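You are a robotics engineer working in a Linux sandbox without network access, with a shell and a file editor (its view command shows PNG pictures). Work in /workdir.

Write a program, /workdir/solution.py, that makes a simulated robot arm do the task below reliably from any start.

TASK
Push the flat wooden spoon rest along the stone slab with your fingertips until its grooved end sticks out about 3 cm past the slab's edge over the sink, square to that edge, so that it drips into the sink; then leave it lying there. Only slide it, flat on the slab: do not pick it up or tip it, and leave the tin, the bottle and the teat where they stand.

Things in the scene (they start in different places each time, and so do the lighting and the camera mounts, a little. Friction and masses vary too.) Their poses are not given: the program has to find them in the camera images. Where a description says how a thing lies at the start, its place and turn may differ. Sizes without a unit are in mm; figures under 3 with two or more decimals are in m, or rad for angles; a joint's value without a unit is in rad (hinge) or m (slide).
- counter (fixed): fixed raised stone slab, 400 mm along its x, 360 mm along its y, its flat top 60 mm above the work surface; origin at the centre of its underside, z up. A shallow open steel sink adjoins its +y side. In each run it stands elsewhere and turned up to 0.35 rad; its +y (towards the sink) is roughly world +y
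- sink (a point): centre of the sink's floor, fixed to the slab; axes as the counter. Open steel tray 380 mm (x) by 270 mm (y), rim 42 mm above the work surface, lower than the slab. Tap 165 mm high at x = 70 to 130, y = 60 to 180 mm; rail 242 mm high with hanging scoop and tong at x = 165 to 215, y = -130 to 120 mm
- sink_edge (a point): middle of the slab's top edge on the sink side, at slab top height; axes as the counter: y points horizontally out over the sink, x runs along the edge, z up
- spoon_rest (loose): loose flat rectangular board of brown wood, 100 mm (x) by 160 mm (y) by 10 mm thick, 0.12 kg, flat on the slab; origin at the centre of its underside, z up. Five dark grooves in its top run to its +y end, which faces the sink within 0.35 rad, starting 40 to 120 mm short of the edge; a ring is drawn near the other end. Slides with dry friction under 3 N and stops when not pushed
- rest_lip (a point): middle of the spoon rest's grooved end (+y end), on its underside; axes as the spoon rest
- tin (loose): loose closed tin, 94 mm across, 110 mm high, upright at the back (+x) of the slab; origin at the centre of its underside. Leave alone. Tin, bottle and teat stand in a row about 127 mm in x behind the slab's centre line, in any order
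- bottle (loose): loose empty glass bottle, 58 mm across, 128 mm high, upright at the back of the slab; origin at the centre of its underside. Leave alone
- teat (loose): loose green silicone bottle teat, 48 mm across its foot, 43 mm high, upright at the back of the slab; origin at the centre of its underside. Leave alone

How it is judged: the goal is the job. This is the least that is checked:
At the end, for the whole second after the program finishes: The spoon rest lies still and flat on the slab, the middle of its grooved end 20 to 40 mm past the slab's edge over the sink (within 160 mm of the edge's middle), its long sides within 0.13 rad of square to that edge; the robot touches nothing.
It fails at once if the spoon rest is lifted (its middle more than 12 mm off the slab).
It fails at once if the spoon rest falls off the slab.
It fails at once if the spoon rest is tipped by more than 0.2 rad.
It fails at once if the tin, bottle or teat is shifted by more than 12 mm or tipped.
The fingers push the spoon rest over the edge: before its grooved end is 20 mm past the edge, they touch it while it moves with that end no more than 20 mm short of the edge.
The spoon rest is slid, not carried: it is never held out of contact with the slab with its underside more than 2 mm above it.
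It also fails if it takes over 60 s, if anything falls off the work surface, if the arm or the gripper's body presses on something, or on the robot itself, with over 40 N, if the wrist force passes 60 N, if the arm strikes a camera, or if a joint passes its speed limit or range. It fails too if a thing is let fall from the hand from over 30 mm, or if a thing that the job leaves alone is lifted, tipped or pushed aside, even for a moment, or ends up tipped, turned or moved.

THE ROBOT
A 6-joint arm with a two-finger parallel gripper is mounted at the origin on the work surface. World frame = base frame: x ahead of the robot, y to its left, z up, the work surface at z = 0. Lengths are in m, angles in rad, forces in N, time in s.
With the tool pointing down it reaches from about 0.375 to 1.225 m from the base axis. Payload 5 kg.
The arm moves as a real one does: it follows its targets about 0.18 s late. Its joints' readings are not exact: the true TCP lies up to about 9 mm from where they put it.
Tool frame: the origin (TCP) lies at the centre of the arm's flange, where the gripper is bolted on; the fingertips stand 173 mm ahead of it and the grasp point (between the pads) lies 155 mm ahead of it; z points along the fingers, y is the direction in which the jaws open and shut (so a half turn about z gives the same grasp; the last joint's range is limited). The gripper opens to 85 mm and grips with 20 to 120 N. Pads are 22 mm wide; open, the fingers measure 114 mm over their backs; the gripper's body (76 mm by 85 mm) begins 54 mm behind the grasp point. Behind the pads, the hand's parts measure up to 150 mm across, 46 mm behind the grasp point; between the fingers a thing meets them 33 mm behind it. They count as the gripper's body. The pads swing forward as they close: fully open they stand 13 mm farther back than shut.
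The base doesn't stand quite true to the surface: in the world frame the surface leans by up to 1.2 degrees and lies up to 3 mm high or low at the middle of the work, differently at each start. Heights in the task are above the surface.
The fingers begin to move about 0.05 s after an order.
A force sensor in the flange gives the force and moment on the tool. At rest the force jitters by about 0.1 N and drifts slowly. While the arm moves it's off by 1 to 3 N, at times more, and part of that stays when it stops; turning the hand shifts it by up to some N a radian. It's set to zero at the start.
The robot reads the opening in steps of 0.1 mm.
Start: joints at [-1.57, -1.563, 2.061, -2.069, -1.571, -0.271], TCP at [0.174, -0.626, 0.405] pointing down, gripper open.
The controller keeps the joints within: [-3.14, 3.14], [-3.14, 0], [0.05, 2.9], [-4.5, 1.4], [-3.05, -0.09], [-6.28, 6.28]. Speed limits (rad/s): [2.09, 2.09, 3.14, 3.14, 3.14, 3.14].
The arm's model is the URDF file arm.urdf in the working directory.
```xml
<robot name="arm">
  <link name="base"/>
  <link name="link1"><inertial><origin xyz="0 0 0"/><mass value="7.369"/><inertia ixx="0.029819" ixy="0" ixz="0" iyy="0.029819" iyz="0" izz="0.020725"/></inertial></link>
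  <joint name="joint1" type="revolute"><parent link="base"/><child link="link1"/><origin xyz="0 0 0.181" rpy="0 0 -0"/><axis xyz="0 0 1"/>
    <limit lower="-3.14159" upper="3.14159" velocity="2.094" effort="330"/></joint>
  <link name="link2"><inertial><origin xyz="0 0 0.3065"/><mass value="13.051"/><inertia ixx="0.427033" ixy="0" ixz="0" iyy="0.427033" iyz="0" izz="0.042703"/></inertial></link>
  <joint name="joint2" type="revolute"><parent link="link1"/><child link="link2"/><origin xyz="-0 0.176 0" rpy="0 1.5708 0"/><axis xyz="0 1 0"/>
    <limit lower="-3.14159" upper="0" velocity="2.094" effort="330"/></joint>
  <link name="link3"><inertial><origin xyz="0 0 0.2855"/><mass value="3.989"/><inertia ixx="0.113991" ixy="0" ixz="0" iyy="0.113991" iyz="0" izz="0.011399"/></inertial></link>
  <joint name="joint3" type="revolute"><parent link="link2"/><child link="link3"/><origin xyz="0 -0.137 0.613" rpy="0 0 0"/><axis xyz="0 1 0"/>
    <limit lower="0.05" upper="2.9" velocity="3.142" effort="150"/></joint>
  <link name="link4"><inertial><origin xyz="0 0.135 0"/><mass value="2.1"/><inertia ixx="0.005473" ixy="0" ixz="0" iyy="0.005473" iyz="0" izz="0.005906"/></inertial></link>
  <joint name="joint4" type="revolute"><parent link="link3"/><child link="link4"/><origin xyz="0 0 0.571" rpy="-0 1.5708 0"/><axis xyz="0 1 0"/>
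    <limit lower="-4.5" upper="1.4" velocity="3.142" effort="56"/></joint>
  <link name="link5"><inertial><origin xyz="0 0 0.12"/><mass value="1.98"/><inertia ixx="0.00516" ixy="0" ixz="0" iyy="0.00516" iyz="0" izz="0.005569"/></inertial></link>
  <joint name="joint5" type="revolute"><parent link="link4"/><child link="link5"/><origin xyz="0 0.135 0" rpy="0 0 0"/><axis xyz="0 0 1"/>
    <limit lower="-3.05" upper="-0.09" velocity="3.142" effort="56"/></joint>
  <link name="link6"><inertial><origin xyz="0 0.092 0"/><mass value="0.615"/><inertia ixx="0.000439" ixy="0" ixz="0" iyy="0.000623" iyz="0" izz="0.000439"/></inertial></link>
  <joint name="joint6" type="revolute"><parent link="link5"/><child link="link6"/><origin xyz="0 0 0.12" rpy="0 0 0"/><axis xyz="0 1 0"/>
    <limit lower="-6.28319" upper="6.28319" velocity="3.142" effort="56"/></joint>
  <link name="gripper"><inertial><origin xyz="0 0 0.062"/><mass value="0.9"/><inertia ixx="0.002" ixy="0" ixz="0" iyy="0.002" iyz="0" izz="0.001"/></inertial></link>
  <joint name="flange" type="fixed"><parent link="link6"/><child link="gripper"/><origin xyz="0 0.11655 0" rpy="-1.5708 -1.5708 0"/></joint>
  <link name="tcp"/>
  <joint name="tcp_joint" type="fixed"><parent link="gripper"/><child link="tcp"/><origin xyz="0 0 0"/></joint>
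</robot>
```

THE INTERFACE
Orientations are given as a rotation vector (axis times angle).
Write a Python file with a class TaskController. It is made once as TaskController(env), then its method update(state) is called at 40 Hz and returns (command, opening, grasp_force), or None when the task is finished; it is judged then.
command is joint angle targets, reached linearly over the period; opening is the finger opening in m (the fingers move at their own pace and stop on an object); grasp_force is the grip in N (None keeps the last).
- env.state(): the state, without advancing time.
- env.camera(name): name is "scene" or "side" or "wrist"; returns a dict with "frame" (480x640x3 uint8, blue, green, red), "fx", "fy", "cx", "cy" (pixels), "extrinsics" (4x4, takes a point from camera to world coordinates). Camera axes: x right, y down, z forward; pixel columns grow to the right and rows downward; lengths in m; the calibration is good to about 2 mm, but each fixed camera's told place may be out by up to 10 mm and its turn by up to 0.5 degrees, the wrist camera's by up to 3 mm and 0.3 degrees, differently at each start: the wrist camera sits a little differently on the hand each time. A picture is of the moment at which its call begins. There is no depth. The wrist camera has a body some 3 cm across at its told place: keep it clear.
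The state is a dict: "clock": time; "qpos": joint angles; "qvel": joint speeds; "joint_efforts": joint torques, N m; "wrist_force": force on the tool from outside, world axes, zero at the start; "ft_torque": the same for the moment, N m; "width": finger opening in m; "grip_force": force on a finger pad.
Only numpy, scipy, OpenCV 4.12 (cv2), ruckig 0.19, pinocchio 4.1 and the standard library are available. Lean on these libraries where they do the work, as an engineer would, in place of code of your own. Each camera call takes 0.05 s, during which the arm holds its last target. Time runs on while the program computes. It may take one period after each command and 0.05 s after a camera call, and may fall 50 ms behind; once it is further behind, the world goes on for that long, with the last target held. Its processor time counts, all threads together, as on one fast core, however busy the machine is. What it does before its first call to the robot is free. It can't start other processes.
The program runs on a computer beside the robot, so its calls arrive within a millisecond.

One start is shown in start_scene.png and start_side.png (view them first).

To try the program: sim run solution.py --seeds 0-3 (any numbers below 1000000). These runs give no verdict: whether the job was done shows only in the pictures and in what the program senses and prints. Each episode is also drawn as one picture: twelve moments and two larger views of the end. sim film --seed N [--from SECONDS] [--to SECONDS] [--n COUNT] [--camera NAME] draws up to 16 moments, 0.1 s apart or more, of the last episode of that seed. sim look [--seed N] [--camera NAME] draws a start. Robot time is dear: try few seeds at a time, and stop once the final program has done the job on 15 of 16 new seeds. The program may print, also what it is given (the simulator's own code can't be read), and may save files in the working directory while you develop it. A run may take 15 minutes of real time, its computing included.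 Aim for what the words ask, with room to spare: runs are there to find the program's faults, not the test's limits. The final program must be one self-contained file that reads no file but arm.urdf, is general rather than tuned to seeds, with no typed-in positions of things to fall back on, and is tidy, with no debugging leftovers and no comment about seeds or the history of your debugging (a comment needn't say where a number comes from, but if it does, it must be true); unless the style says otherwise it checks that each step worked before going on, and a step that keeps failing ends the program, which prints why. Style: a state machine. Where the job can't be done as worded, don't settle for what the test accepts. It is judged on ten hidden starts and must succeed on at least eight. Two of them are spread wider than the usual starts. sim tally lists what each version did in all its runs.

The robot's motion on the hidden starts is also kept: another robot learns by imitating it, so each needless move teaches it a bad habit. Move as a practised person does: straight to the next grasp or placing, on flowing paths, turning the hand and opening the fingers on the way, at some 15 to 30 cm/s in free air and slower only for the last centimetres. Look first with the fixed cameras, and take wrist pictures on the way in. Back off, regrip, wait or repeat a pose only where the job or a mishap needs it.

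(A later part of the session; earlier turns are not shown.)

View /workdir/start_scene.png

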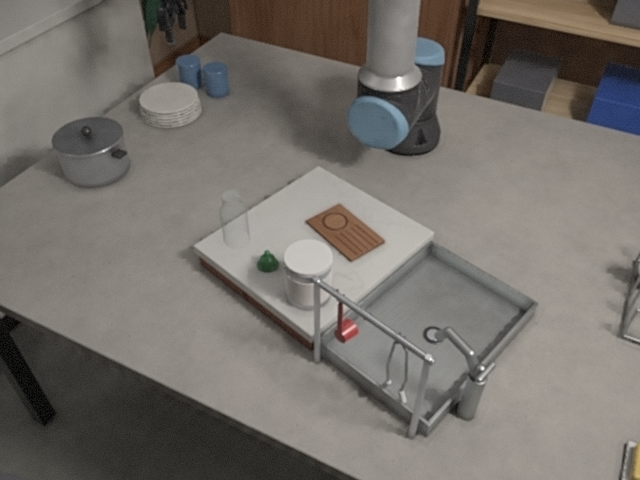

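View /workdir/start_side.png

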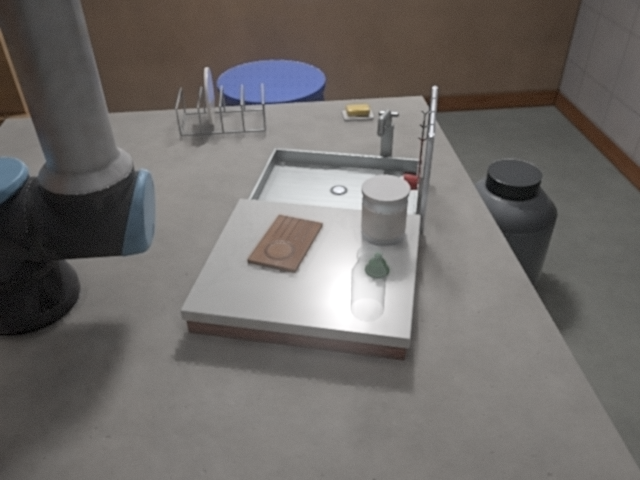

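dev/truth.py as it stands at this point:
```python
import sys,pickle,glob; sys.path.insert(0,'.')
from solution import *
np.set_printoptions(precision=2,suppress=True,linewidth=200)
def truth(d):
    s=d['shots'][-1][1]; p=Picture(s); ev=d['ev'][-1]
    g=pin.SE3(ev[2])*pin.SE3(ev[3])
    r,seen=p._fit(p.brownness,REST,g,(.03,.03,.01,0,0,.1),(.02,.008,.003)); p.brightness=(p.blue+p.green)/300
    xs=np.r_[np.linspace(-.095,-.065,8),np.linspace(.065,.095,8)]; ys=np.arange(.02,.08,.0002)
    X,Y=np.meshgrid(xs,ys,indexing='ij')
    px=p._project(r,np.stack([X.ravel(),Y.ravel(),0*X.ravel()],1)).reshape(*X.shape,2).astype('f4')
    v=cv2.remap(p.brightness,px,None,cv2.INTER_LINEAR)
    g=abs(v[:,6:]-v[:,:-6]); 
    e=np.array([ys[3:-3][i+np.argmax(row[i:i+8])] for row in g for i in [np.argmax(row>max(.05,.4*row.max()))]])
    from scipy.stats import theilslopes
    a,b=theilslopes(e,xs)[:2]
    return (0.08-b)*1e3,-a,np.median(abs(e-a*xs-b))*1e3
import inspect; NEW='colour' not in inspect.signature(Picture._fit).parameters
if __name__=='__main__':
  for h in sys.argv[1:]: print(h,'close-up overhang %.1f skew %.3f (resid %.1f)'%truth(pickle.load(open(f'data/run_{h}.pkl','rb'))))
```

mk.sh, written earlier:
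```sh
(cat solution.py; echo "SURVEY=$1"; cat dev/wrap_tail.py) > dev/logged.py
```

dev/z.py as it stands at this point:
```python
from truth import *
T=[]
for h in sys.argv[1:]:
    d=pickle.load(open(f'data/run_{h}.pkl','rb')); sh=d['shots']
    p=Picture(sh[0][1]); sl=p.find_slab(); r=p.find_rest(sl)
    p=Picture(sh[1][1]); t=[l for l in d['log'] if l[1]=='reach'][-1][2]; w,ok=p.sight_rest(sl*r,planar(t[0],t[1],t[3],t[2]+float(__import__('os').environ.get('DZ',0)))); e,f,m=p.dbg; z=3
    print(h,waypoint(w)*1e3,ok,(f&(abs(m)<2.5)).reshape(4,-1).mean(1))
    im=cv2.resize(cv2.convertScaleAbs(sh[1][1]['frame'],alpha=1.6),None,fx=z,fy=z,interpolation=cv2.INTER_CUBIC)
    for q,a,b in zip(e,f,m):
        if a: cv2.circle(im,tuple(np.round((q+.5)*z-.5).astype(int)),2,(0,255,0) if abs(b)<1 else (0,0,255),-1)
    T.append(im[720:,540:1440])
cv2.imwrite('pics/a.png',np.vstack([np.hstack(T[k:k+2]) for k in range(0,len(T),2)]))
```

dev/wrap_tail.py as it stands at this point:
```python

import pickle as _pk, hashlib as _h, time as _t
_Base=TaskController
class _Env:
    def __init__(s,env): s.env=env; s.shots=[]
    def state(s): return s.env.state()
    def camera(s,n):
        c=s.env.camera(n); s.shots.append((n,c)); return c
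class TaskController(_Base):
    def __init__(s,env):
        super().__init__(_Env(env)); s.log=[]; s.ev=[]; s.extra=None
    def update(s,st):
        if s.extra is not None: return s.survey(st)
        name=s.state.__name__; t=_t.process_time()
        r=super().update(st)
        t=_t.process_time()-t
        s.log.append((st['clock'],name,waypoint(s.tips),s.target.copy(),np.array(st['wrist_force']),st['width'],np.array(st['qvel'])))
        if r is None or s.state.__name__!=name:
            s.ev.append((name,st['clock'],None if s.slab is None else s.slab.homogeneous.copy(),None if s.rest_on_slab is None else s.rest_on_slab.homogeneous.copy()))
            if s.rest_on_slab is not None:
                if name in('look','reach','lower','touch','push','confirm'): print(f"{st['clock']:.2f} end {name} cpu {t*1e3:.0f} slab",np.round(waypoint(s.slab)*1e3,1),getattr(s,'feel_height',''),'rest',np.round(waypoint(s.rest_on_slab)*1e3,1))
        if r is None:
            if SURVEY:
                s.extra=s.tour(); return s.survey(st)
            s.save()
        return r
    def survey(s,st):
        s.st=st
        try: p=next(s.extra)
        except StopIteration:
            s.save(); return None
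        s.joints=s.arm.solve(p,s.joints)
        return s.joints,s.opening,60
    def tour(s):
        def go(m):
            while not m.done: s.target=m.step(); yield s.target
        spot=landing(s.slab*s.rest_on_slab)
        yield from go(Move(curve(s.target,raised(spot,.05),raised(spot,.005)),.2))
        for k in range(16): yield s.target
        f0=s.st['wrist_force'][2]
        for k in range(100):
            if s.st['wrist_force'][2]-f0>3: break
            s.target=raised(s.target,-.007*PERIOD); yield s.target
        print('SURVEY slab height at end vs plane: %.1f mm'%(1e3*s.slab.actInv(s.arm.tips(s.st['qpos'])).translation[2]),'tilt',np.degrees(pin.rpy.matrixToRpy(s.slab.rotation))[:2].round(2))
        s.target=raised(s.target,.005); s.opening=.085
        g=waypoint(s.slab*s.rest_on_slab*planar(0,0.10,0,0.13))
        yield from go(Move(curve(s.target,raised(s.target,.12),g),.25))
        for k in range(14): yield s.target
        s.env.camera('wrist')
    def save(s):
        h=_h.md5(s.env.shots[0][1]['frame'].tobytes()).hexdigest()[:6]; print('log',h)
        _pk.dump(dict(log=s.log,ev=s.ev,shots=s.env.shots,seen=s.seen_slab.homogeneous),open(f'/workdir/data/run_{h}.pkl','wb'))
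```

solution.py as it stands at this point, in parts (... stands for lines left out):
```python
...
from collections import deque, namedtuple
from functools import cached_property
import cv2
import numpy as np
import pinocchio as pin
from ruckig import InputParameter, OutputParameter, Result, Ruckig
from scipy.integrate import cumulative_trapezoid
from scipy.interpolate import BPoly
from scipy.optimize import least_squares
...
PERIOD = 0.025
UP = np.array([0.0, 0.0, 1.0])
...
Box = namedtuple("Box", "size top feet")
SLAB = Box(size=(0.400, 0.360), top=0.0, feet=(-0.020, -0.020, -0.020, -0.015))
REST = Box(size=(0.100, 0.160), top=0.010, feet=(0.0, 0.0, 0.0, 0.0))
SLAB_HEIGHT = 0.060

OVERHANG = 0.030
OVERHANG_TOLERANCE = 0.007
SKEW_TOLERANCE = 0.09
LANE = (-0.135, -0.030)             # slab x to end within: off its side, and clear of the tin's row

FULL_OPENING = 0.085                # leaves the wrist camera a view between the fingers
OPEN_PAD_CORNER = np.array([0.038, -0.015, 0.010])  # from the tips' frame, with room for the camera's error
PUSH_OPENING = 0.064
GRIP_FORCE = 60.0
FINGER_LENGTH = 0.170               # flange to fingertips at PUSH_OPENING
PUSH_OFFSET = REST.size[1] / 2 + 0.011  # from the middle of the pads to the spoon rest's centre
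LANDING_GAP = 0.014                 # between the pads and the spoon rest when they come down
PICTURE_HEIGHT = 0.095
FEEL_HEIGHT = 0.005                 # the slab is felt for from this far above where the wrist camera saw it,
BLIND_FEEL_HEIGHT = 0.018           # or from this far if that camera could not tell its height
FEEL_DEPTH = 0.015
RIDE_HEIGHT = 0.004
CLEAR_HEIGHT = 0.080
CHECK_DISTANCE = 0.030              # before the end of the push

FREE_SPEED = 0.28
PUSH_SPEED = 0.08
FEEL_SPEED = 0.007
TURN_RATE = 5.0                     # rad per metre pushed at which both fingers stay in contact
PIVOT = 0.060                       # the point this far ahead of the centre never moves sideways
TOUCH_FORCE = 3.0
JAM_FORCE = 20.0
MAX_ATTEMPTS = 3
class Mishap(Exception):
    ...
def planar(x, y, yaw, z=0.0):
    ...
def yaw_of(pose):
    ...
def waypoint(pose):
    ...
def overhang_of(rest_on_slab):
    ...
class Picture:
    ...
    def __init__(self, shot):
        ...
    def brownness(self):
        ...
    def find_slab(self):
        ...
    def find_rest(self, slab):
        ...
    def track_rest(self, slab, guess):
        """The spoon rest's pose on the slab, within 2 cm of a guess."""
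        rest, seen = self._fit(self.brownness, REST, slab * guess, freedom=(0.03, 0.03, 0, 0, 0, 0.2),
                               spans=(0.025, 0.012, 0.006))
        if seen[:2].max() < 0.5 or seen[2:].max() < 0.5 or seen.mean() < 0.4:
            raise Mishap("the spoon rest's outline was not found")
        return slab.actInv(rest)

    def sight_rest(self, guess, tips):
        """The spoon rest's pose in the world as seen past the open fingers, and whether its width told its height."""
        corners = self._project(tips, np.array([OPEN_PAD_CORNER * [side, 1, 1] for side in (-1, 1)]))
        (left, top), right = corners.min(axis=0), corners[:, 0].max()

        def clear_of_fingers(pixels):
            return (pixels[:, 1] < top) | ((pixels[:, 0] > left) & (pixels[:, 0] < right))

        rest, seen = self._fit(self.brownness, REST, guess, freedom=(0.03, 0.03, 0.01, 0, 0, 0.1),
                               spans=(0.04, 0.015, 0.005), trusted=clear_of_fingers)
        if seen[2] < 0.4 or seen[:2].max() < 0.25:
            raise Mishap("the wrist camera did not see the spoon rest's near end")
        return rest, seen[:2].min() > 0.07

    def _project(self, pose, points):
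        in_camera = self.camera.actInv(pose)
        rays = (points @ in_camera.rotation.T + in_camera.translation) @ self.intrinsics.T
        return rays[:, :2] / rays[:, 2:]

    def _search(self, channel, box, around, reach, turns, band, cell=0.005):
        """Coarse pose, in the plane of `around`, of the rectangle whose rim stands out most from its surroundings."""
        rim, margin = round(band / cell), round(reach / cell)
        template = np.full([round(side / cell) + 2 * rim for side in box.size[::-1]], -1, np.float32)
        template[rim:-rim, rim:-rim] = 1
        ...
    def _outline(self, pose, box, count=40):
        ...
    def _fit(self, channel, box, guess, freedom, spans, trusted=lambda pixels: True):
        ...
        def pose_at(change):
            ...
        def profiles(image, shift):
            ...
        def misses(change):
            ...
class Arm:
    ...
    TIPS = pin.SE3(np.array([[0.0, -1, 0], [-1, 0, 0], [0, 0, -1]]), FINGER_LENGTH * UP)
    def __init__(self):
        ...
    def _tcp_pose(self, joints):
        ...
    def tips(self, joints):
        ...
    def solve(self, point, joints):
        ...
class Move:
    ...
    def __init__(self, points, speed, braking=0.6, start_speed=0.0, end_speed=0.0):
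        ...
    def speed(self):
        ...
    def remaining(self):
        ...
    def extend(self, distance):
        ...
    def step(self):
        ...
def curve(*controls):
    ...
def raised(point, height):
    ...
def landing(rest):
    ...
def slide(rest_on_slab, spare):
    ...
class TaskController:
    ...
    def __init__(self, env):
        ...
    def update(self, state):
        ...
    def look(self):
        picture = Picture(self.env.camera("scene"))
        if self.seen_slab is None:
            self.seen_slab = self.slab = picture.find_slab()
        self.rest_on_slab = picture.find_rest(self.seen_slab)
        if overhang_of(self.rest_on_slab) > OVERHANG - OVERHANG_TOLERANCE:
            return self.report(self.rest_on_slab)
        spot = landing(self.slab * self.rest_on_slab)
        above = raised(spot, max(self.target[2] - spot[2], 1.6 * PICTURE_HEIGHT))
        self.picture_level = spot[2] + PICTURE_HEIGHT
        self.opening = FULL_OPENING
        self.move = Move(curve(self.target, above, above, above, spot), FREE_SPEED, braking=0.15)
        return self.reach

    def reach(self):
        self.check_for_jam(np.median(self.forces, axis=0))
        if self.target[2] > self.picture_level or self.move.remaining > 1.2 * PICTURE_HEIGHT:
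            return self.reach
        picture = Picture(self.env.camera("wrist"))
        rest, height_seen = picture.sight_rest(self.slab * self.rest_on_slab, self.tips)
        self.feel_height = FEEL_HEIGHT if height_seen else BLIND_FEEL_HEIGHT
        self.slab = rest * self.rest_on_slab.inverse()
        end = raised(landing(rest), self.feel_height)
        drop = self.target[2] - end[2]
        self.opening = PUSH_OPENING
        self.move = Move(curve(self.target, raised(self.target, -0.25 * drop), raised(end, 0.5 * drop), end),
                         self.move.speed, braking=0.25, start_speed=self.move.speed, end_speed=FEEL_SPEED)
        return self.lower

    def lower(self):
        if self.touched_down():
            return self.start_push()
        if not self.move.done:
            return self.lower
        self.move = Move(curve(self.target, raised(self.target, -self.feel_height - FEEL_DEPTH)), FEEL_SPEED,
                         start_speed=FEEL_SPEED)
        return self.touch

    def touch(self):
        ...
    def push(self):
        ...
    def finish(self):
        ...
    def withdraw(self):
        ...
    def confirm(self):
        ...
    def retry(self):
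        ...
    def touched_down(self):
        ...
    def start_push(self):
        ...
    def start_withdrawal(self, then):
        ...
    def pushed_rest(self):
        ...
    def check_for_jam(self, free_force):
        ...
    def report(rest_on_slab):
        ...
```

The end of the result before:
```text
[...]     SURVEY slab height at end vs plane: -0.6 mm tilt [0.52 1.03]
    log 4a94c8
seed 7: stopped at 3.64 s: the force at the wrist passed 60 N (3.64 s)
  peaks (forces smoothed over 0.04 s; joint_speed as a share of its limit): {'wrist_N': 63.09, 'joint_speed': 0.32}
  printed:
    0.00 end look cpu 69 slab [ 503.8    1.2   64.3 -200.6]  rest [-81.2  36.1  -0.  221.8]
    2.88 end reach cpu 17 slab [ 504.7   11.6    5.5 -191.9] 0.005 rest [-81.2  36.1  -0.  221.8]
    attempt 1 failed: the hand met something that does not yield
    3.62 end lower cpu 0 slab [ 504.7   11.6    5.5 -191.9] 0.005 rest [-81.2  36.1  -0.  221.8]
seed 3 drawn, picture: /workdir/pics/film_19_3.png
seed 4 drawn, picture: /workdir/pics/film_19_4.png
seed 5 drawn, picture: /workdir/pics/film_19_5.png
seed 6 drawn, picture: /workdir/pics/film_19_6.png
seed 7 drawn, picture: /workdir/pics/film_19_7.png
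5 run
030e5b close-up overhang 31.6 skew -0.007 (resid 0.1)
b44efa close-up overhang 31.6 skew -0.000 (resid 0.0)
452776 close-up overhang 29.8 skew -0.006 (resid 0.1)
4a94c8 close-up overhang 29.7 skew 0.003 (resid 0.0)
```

```bash
cd /workdir; ls data; DZ=-0.003 python3 dev/z.py 83e017 8a9b48
```

View /workdir/pics/a.png

```text
run_030e5b.pkl
run_452776.pkl
run_4a94c8.pkl
run_83e017.pkl
run_8a9b48.pkl
run_b44efa.pkl
run_e0c025.pkl
s0.pkl
s1.pkl
s2.pkl
s3.pkl
s4.pkl
s5.pkl
s6.pkl
s7.pkl
83e017 [ 445.58   91.44  -25.37 -183.97] False [1.   0.05 1.   0.  ]
8a9b48 [601.46  91.12  17.38 246.3 ] True [1.   0.17 1.   0.  ]
```

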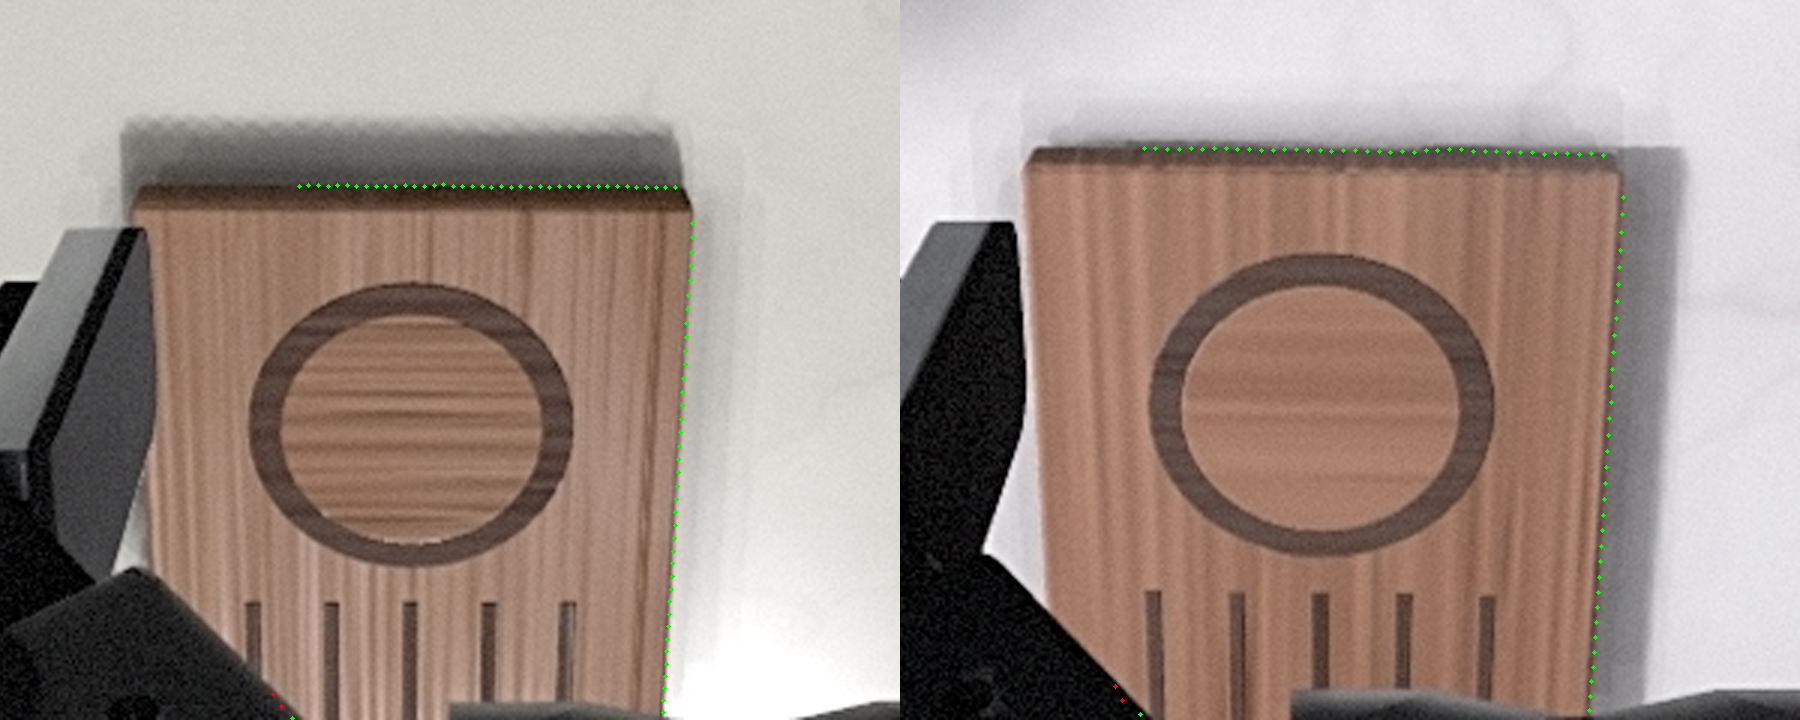

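```bash
cd /workdir; python3 - <<'E'
s=open('solution.py').read()
def rep(a,b):
    global s
    assert s.count(a)==1,a
    s=s.replace(a,b)
def between(a,b,new):
    global s
    i=s.index(a); j=s.index(b,i); s=s[:i]+new+s[j:]
between("    def sight_rest","    def _project",'''    def sight_rest(self, guess, tips):
        """The spoon rest's pose in the world as seen past the open fingers, and whether its width told its height."""
        window = self._project(tips, FINGER_WINDOW)
        low, high = window.min(axis=0), window.max(axis=0)

        def clear_of_fingers(pixels):
            return (pixels[:, 1] < low[1]) | np.all((pixels > low) & (pixels < high), axis=1)

        rest, seen = self._fit(self.brownness, REST, guess, freedom=(0.03, 0.03, 0, 0, 0, 0.1),
                               spans=(0.04, 0.012), trusted=clear_of_fingers)
        scaled, seen_scaled = self._fit(self.brownness, REST, rest, freedom=(0.03, 0.03, 0.01, 0, 0, 0.1),
                                        spans=(0.007, 0.003), trusted=clear_of_fingers)
        if seen_scaled[2] < 0.4 or seen_scaled[:2].max() < 0.2:
            raise Mishap("the wrist camera did not see the spoon rest's near end")
        if seen_scaled[:2].min() > 0.07 and abs(rest.actInv(scaled).translation[2]) < HEIGHT_DOUBT:
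            return scaled, True
        return rest, False

'''.replace("rest, seen = self","rest, _ = self").replace("seen_scaled","seen"))
between("OPEN_PAD_CORNER =","PUSH_OPENING =",'''# Corners, in the fingertips' frame, of the gap between the open pads, less the wrist camera's error.
FINGER_WINDOW = np.array([[-0.038, -0.015, 0.010], [0.038, -0.015, 0.010], [0.0, 0.020, 0.010]])
''')
between("BLIND_FEEL_HEIGHT =","FEEL_DEPTH =",'''HEIGHT_DOUBT = 0.016                # or else from as far as the arm's error and the surface's lean can put it
''')
rep("else BLIND_FEEL_HEIGHT","else HEIGHT_DOUBT")
rep('''            self.seen_slab = self.slab = picture.find_slab()
''','''            self.seen_slab = picture.find_slab()
            self.slab = planar(0, 0, 0, SLAB_HEIGHT - self.seen_slab.translation[2]) * self.seen_slab
''')
rep("FEEL_DEPTH = 0.015\n","")
rep("-self.feel_height - FEEL_DEPTH","-self.feel_height - HEIGHT_DOUBT")
open('solution.py','w').write(s)
s=open('dev/z.py').read()
s=s.replace("w,ok=p.sight_rest(sl*r,","w,ok=p.sight_rest(planar(0,0,0,.06-sl.translation[2])*sl*r,")
open('dev/z.py','w').write(s)
E
cat > dev/mc.py <<'E'
from truth import *
rng=np.random.default_rng(0)
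for h in sys.argv[1:]:
    d=pickle.load(open(f'data/run_{h}.pkl','rb')); sh=d['shots']
    p=Picture(sh[0][1]); sl=p.find_slab(); r=p.find_rest(sl); p=Picture(sh[1][1])
    t=[l for l in d['log'] if l[1]=='reach'][-1][2]; tips=planar(t[0],t[1],t[3],t[2])
    w,ok=p.sight_rest(planar(0,0,0,.06-sl.translation[2])*sl*r,tips); o=[];k=[]
    for i in range(40):
        g=w*planar(*rng.uniform(-.025,.025,2),rng.uniform(-.05,.05),rng.uniform(-.012,.012))
        try: v,ok2=p.sight_rest(g,tips)
        except Mishap: k.append(-1); continue
        k.append(int(ok2)); o.append(waypoint(w.actInv(v))*1e3*[1,1,ok2,1])
    ev=[e for e in d['ev'] if e[0]=='touch'][0]
    print(h,ok,'z-touch %.1f'%(1e3*(w.translation[2]-(pin.SE3(ev[2])*pin.SE3(ev[3])).translation[2])),'fail/blind/ok',np.bincount(np.array(k)+1,minlength=3),'max dev',np.abs(o).max(0))
E
python3 dev/mc.py 83e017 8a9b48 e0c025 030e5b b44efa 452776 4a94c8; python3 dev/z.py 030e5b b44efa 452776 4a94c8
```

View /workdir/pics/a.png

```text
83e017 False z-touch -7.7 fail/blind/ok [ 0 40  0] max dev [2.01 5.23 0.   0.91]
8a9b48 False z-touch -3.9 fail/blind/ok [ 0 40  0] max dev [2.07 5.03 0.   2.31]
e0c025 False z-touch -4.5 fail/blind/ok [ 0 40  0] max dev [2.76 4.88 0.   2.22]
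030e5b True z-touch -0.2 fail/blind/ok [ 0  0 40] max dev [0.02 0.03 0.04 0.39]
b44efa True z-touch -1.8 fail/blind/ok [ 0  0 40] max dev [0.03 0.04 0.07 0.61]
452776 True z-touch -0.4 fail/blind/ok [ 0  0 40] max dev [0.02 0.02 0.07 0.41]
4a94c8 True z-touch 2.1 fail/blind/ok [ 0  0 40] max dev [0.03 0.02 0.06 0.71]
030e5b [ 426.27   32.1    56.51 -185.08] True [0.47 0.47 0.97 0.  ]
b44efa [ 539.83   -4.38   63.8  -519.6 ] True [0.5  0.53 0.95 0.  ]
452776 [ 444.25  126.1    61.77 -474.25] True [0.45 0.47 1.   0.  ]
4a94c8 [ 529.13   36.29   67.94 -208.44] True [0.45 0.47 1.   0.  ]
```

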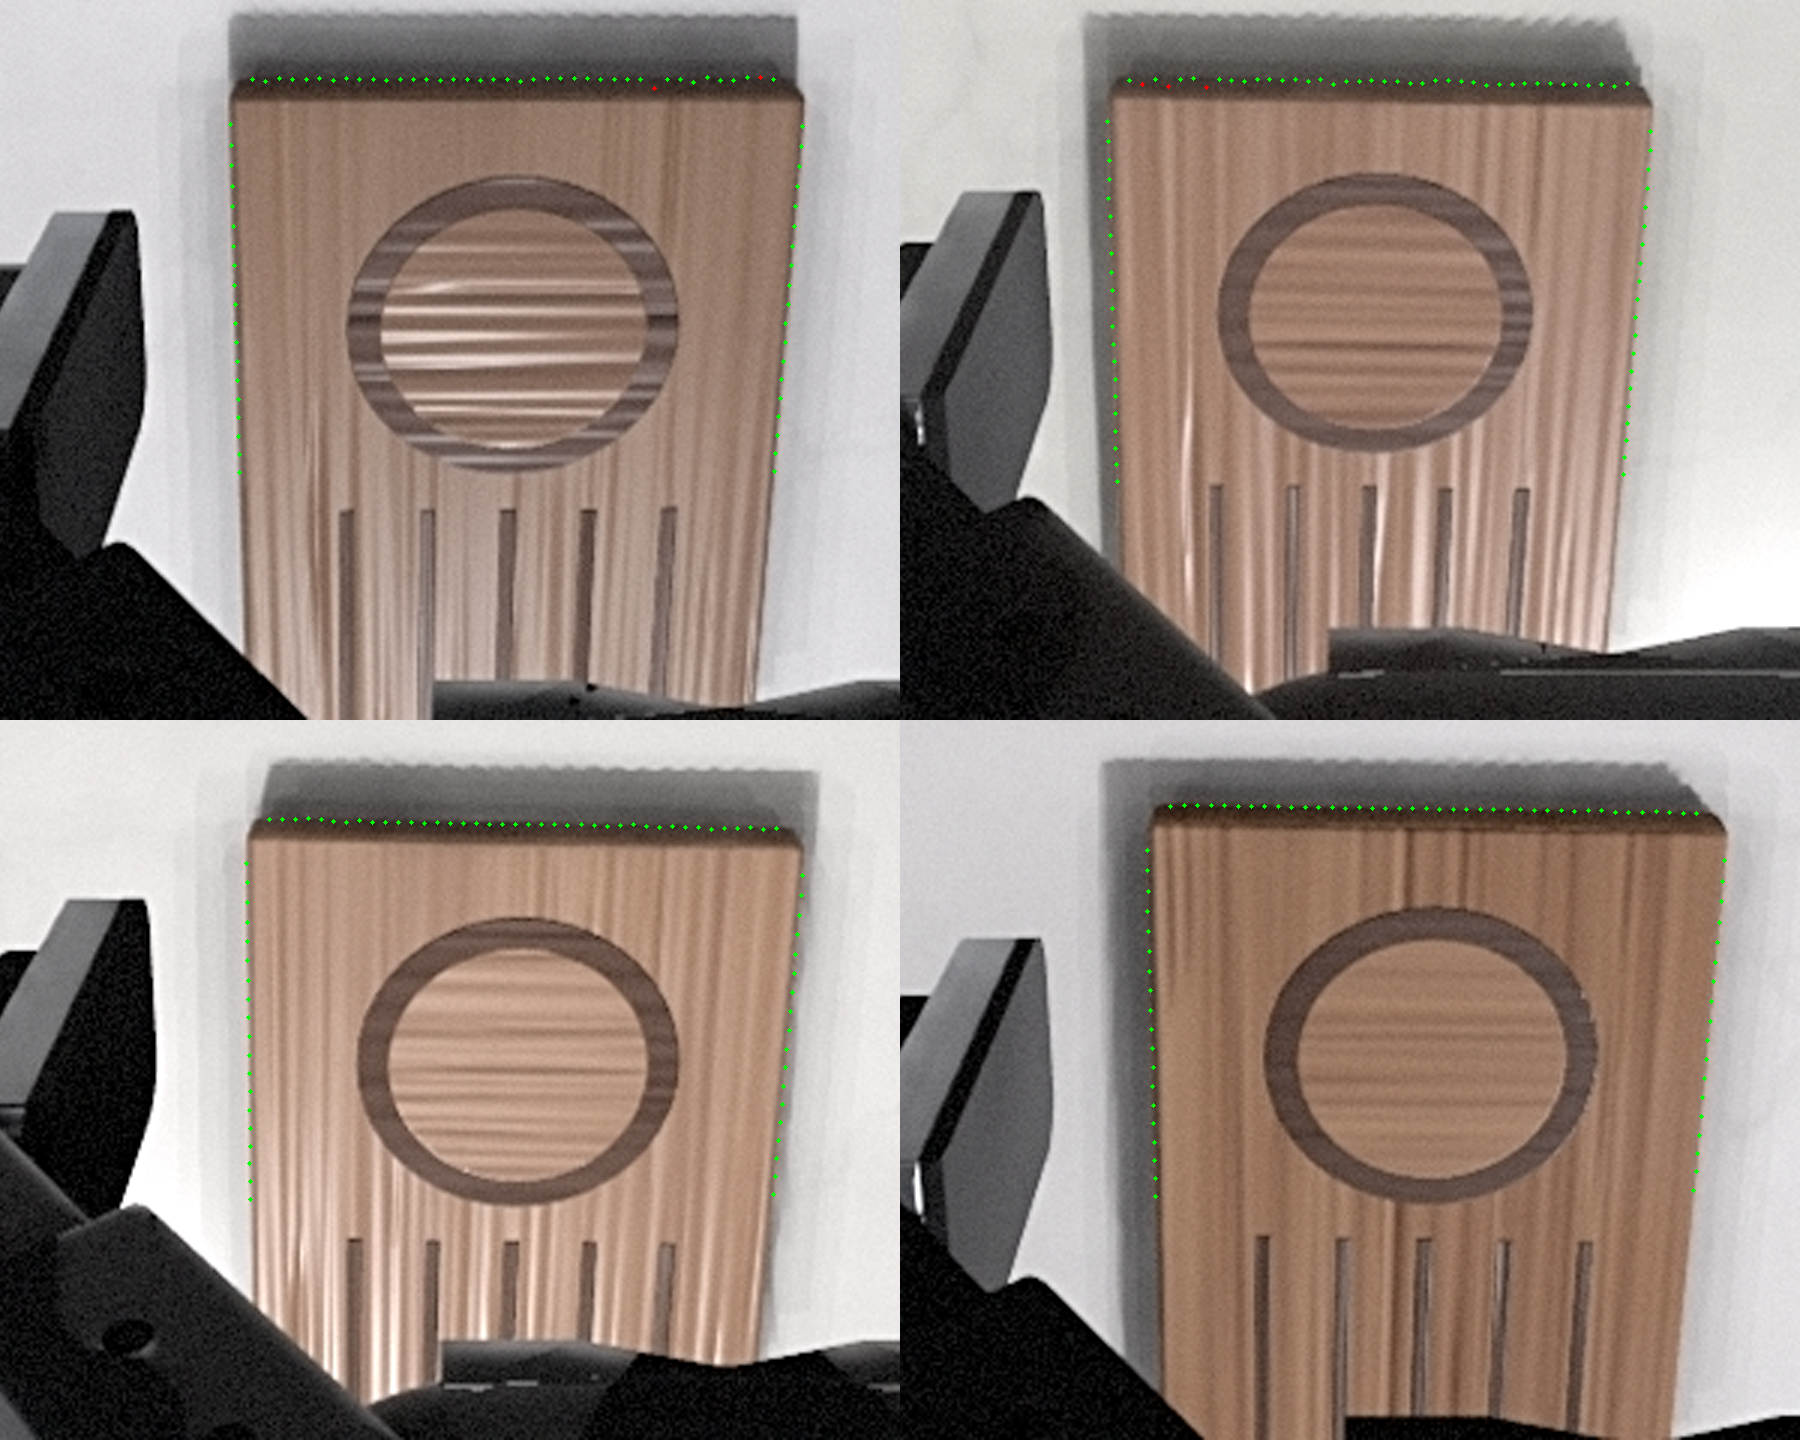

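```bash
cd /workdir; sed -i "s/^        if r is None:$/        if name=='reach' and s.state.__name__!=name: s.save(False)\n        if r is None:/; s/def save(s):/def save(s,say=True):/; s/; print('log',h)/; say and print('log',h)/" dev/wrap_tail.py; sh dev/mk.sh 1; sim run dev/logged.py --seeds 7-10 | tee dev/out.txt; H=$(awk '/ log /{print $2}' dev/out.txt); python3 dev/truth.py $H; python3 dev/z.py $H
```

View /workdir/pics/a.png

```text
seed 7: ran (13.25 s)
  peaks (forces smoothed over 0.04 s; joint_speed as a share of its limit): {'wrist_N': 15.48, 'joint_speed': 0.32}
  printed:
    0.00 end look cpu 79 slab [ 503.8    1.2   60.  -200.6]  rest [-81.2  36.1  -0.  221.8]
    2.90 end reach cpu 24 slab [ 516.3   -7.8   61.6 -191.9] 0.005 rest [-81.2  36.1  -0.  221.8]
    3.80 end lower cpu 0 slab [ 516.3   -7.8   61.6 -191.9] 0.005 rest [-81.2  36.1  -0.  221.8]
    4.62 end touch cpu 0 slab [ 516.3   -7.8   62.1 -191.9] 0.005 rest [-81.2  36.1  -0.  221.8]
    5.97 end push cpu 20 slab [ 516.3   -7.8   62.1 -191.9] 0.005 rest [-81.2  36.1  -0.  221.8]
    done: the spoon rest overhangs by 32.4 mm, -0.007 rad off square
    7.62 end confirm cpu 21 slab [ 516.3   -7.8   62.1 -191.9] 0.005 rest [-102.3  132.4   -0.    -6.8]
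    SURVEY slab height at end vs plane: -0.9 mm tilt [1.32 0.06]
    log 4bef8f
seed 8: ran (12.9 s)
  peaks (forces smoothed over 0.04 s; joint_speed as a share of its limit): {'wrist_N': 22.0, 'joint_speed': 0.26}
  printed:
    0.00 end look cpu 87 slab [526.  -79.7  60.  195.9]  rest [-61.7  10.3   0.  -85.6]
    2.55 end reach cpu 31 slab [521.6 -79.6  61.  189.2] 0.005 rest [-61.7  10.3   0.  -85.6]
    3.45 end lower cpu 0 slab [521.6 -79.6  61.  189.2] 0.005 rest [-61.7  10.3   0.  -85.6]
    4.28 end touch cpu 0 slab [521.6 -79.6  61.5 189.2] 0.005 rest [-61.7  10.3   0.  -85.6]
    5.83 end push cpu 14 slab [521.6 -79.6  61.5 189.2] 0.005 rest [-61.7  10.3   0.  -85.6]
    done: the spoon rest overhangs by 30.1 mm, +0.010 rad off square
    7.47 end confirm cpu 20 slab [521.6 -79.6  61.5 189.2] 0.005 rest [-52.3 130.1   0.    9.6]
    SURVEY slab height at end vs plane: 0.5 mm tilt [-0.24  0.6 ]
    log 031c01
seed 9: ran (13.52 s)
  peaks (forces smoothed over 0.04 s; joint_speed as a share of its limit): {'wrist_N': 16.53, 'joint_speed': 0.25}
  printed:
    0.00 end look cpu 82 slab [641.1 -41.   60.  190. ]  rest [-65.8  39.8  -0.  292.5]
    3.08 end reach cpu 20 slab [648.3 -50.2  61.  189.6] 0.005 rest [-65.8  39.8  -0.  292.5]
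    4.00 end lower cpu 0 slab [648.3 -50.2  61.  189.6] 0.005 rest [-65.8  39.8  -0.  292.5]
    4.72 end touch cpu 0 slab [648.3 -50.2  62.2 189.6] 0.005 rest [-65.8  39.8  -0.  292.5]
    6.12 end push cpu 18 slab [648.3 -50.2  62.2 189.6] 0.005 rest [-65.8  39.8  -0.  292.5]
    done: the spoon rest overhangs by 30.6 mm, +0.003 rad off square
    7.80 end confirm cpu 21 slab [648.3 -50.2  62.2 189.6] 0.005 rest [-91.5 130.6   0.    3.1]
    SURVEY slab height at end vs plane: -1.6 mm tilt [0.42 0.97]
    log 0a5e81
seed 10: ran (13.1 s)
  peaks (forces smoothed over 0.04 s; joint_speed as a share of its limit): {'wrist_N': 24.99, 'joint_speed': 0.28}
  printed:
    0.00 end look cpu 77 slab [ 533.5  -38.5   60.  -237.3]  rest [-68.1  -4.9   0.  244.6]
    2.70 end reach cpu 24 slab [ 549.8  -46.5   63.1 -261.2] 0.005 rest [-68.1  -4.9   0.  244.6]
    3.60 end lower cpu 0 slab [ 549.8  -46.5   63.1 -261.2] 0.005 rest [-68.1  -4.9   0.  244.6]
    4.47 end touch cpu 0 slab [ 549.8  -46.5   63.3 -261.2] 0.005 rest [-68.1  -4.9   0.  244.6]
    6.33 end push cpu 15 slab [ 549.8  -46.5   63.3 -261.2] 0.005 rest [-68.1  -4.9   0.  244.6]
    done: the spoon rest overhangs by 32.1 mm, -0.008 rad off square
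    8.00 end confirm cpu 21 slab [ 549.8  -46.5   63.3 -261.2] 0.005 rest [-91.9 132.1  -0.   -8.3]
    SURVEY slab height at end vs plane: 2.7 mm tilt [-0.43 -0.61]
    log 7f6f69
seed 7 drawn, picture: /workdir/pics/film_23_7.png
seed 8 drawn, picture: /workdir/pics/film_23_8.png
seed 9 drawn, picture: /workdir/pics/film_23_9.png
seed 10 drawn, picture: /workdir/pics/film_23_10.png
4 run
4bef8f close-up overhang 32.0 skew 0.011 (resid 0.0)
031c01 close-up overhang 32.1 skew -0.010 (resid 0.1)
0a5e81 close-up overhang 31.4 skew -0.000 (resid 0.0)
7f6f69 close-up overhang 31.7 skew -0.007 (resid 0.1)
4bef8f [443.44  43.14  62.54  29.84] True [0.53 0.1  1.   0.  ]
031c01 [459.08 -81.07  61.59 103.57] True [0.47 0.47 1.   0.  ]
0a5e81 [576.26 -23.54  62.4  482.12] True [0.55 0.55 1.   0.  ]
7f6f69 [482.67 -33.66  62.43 -16.6 ] True [0.5  0.07 1.   0.  ]
```

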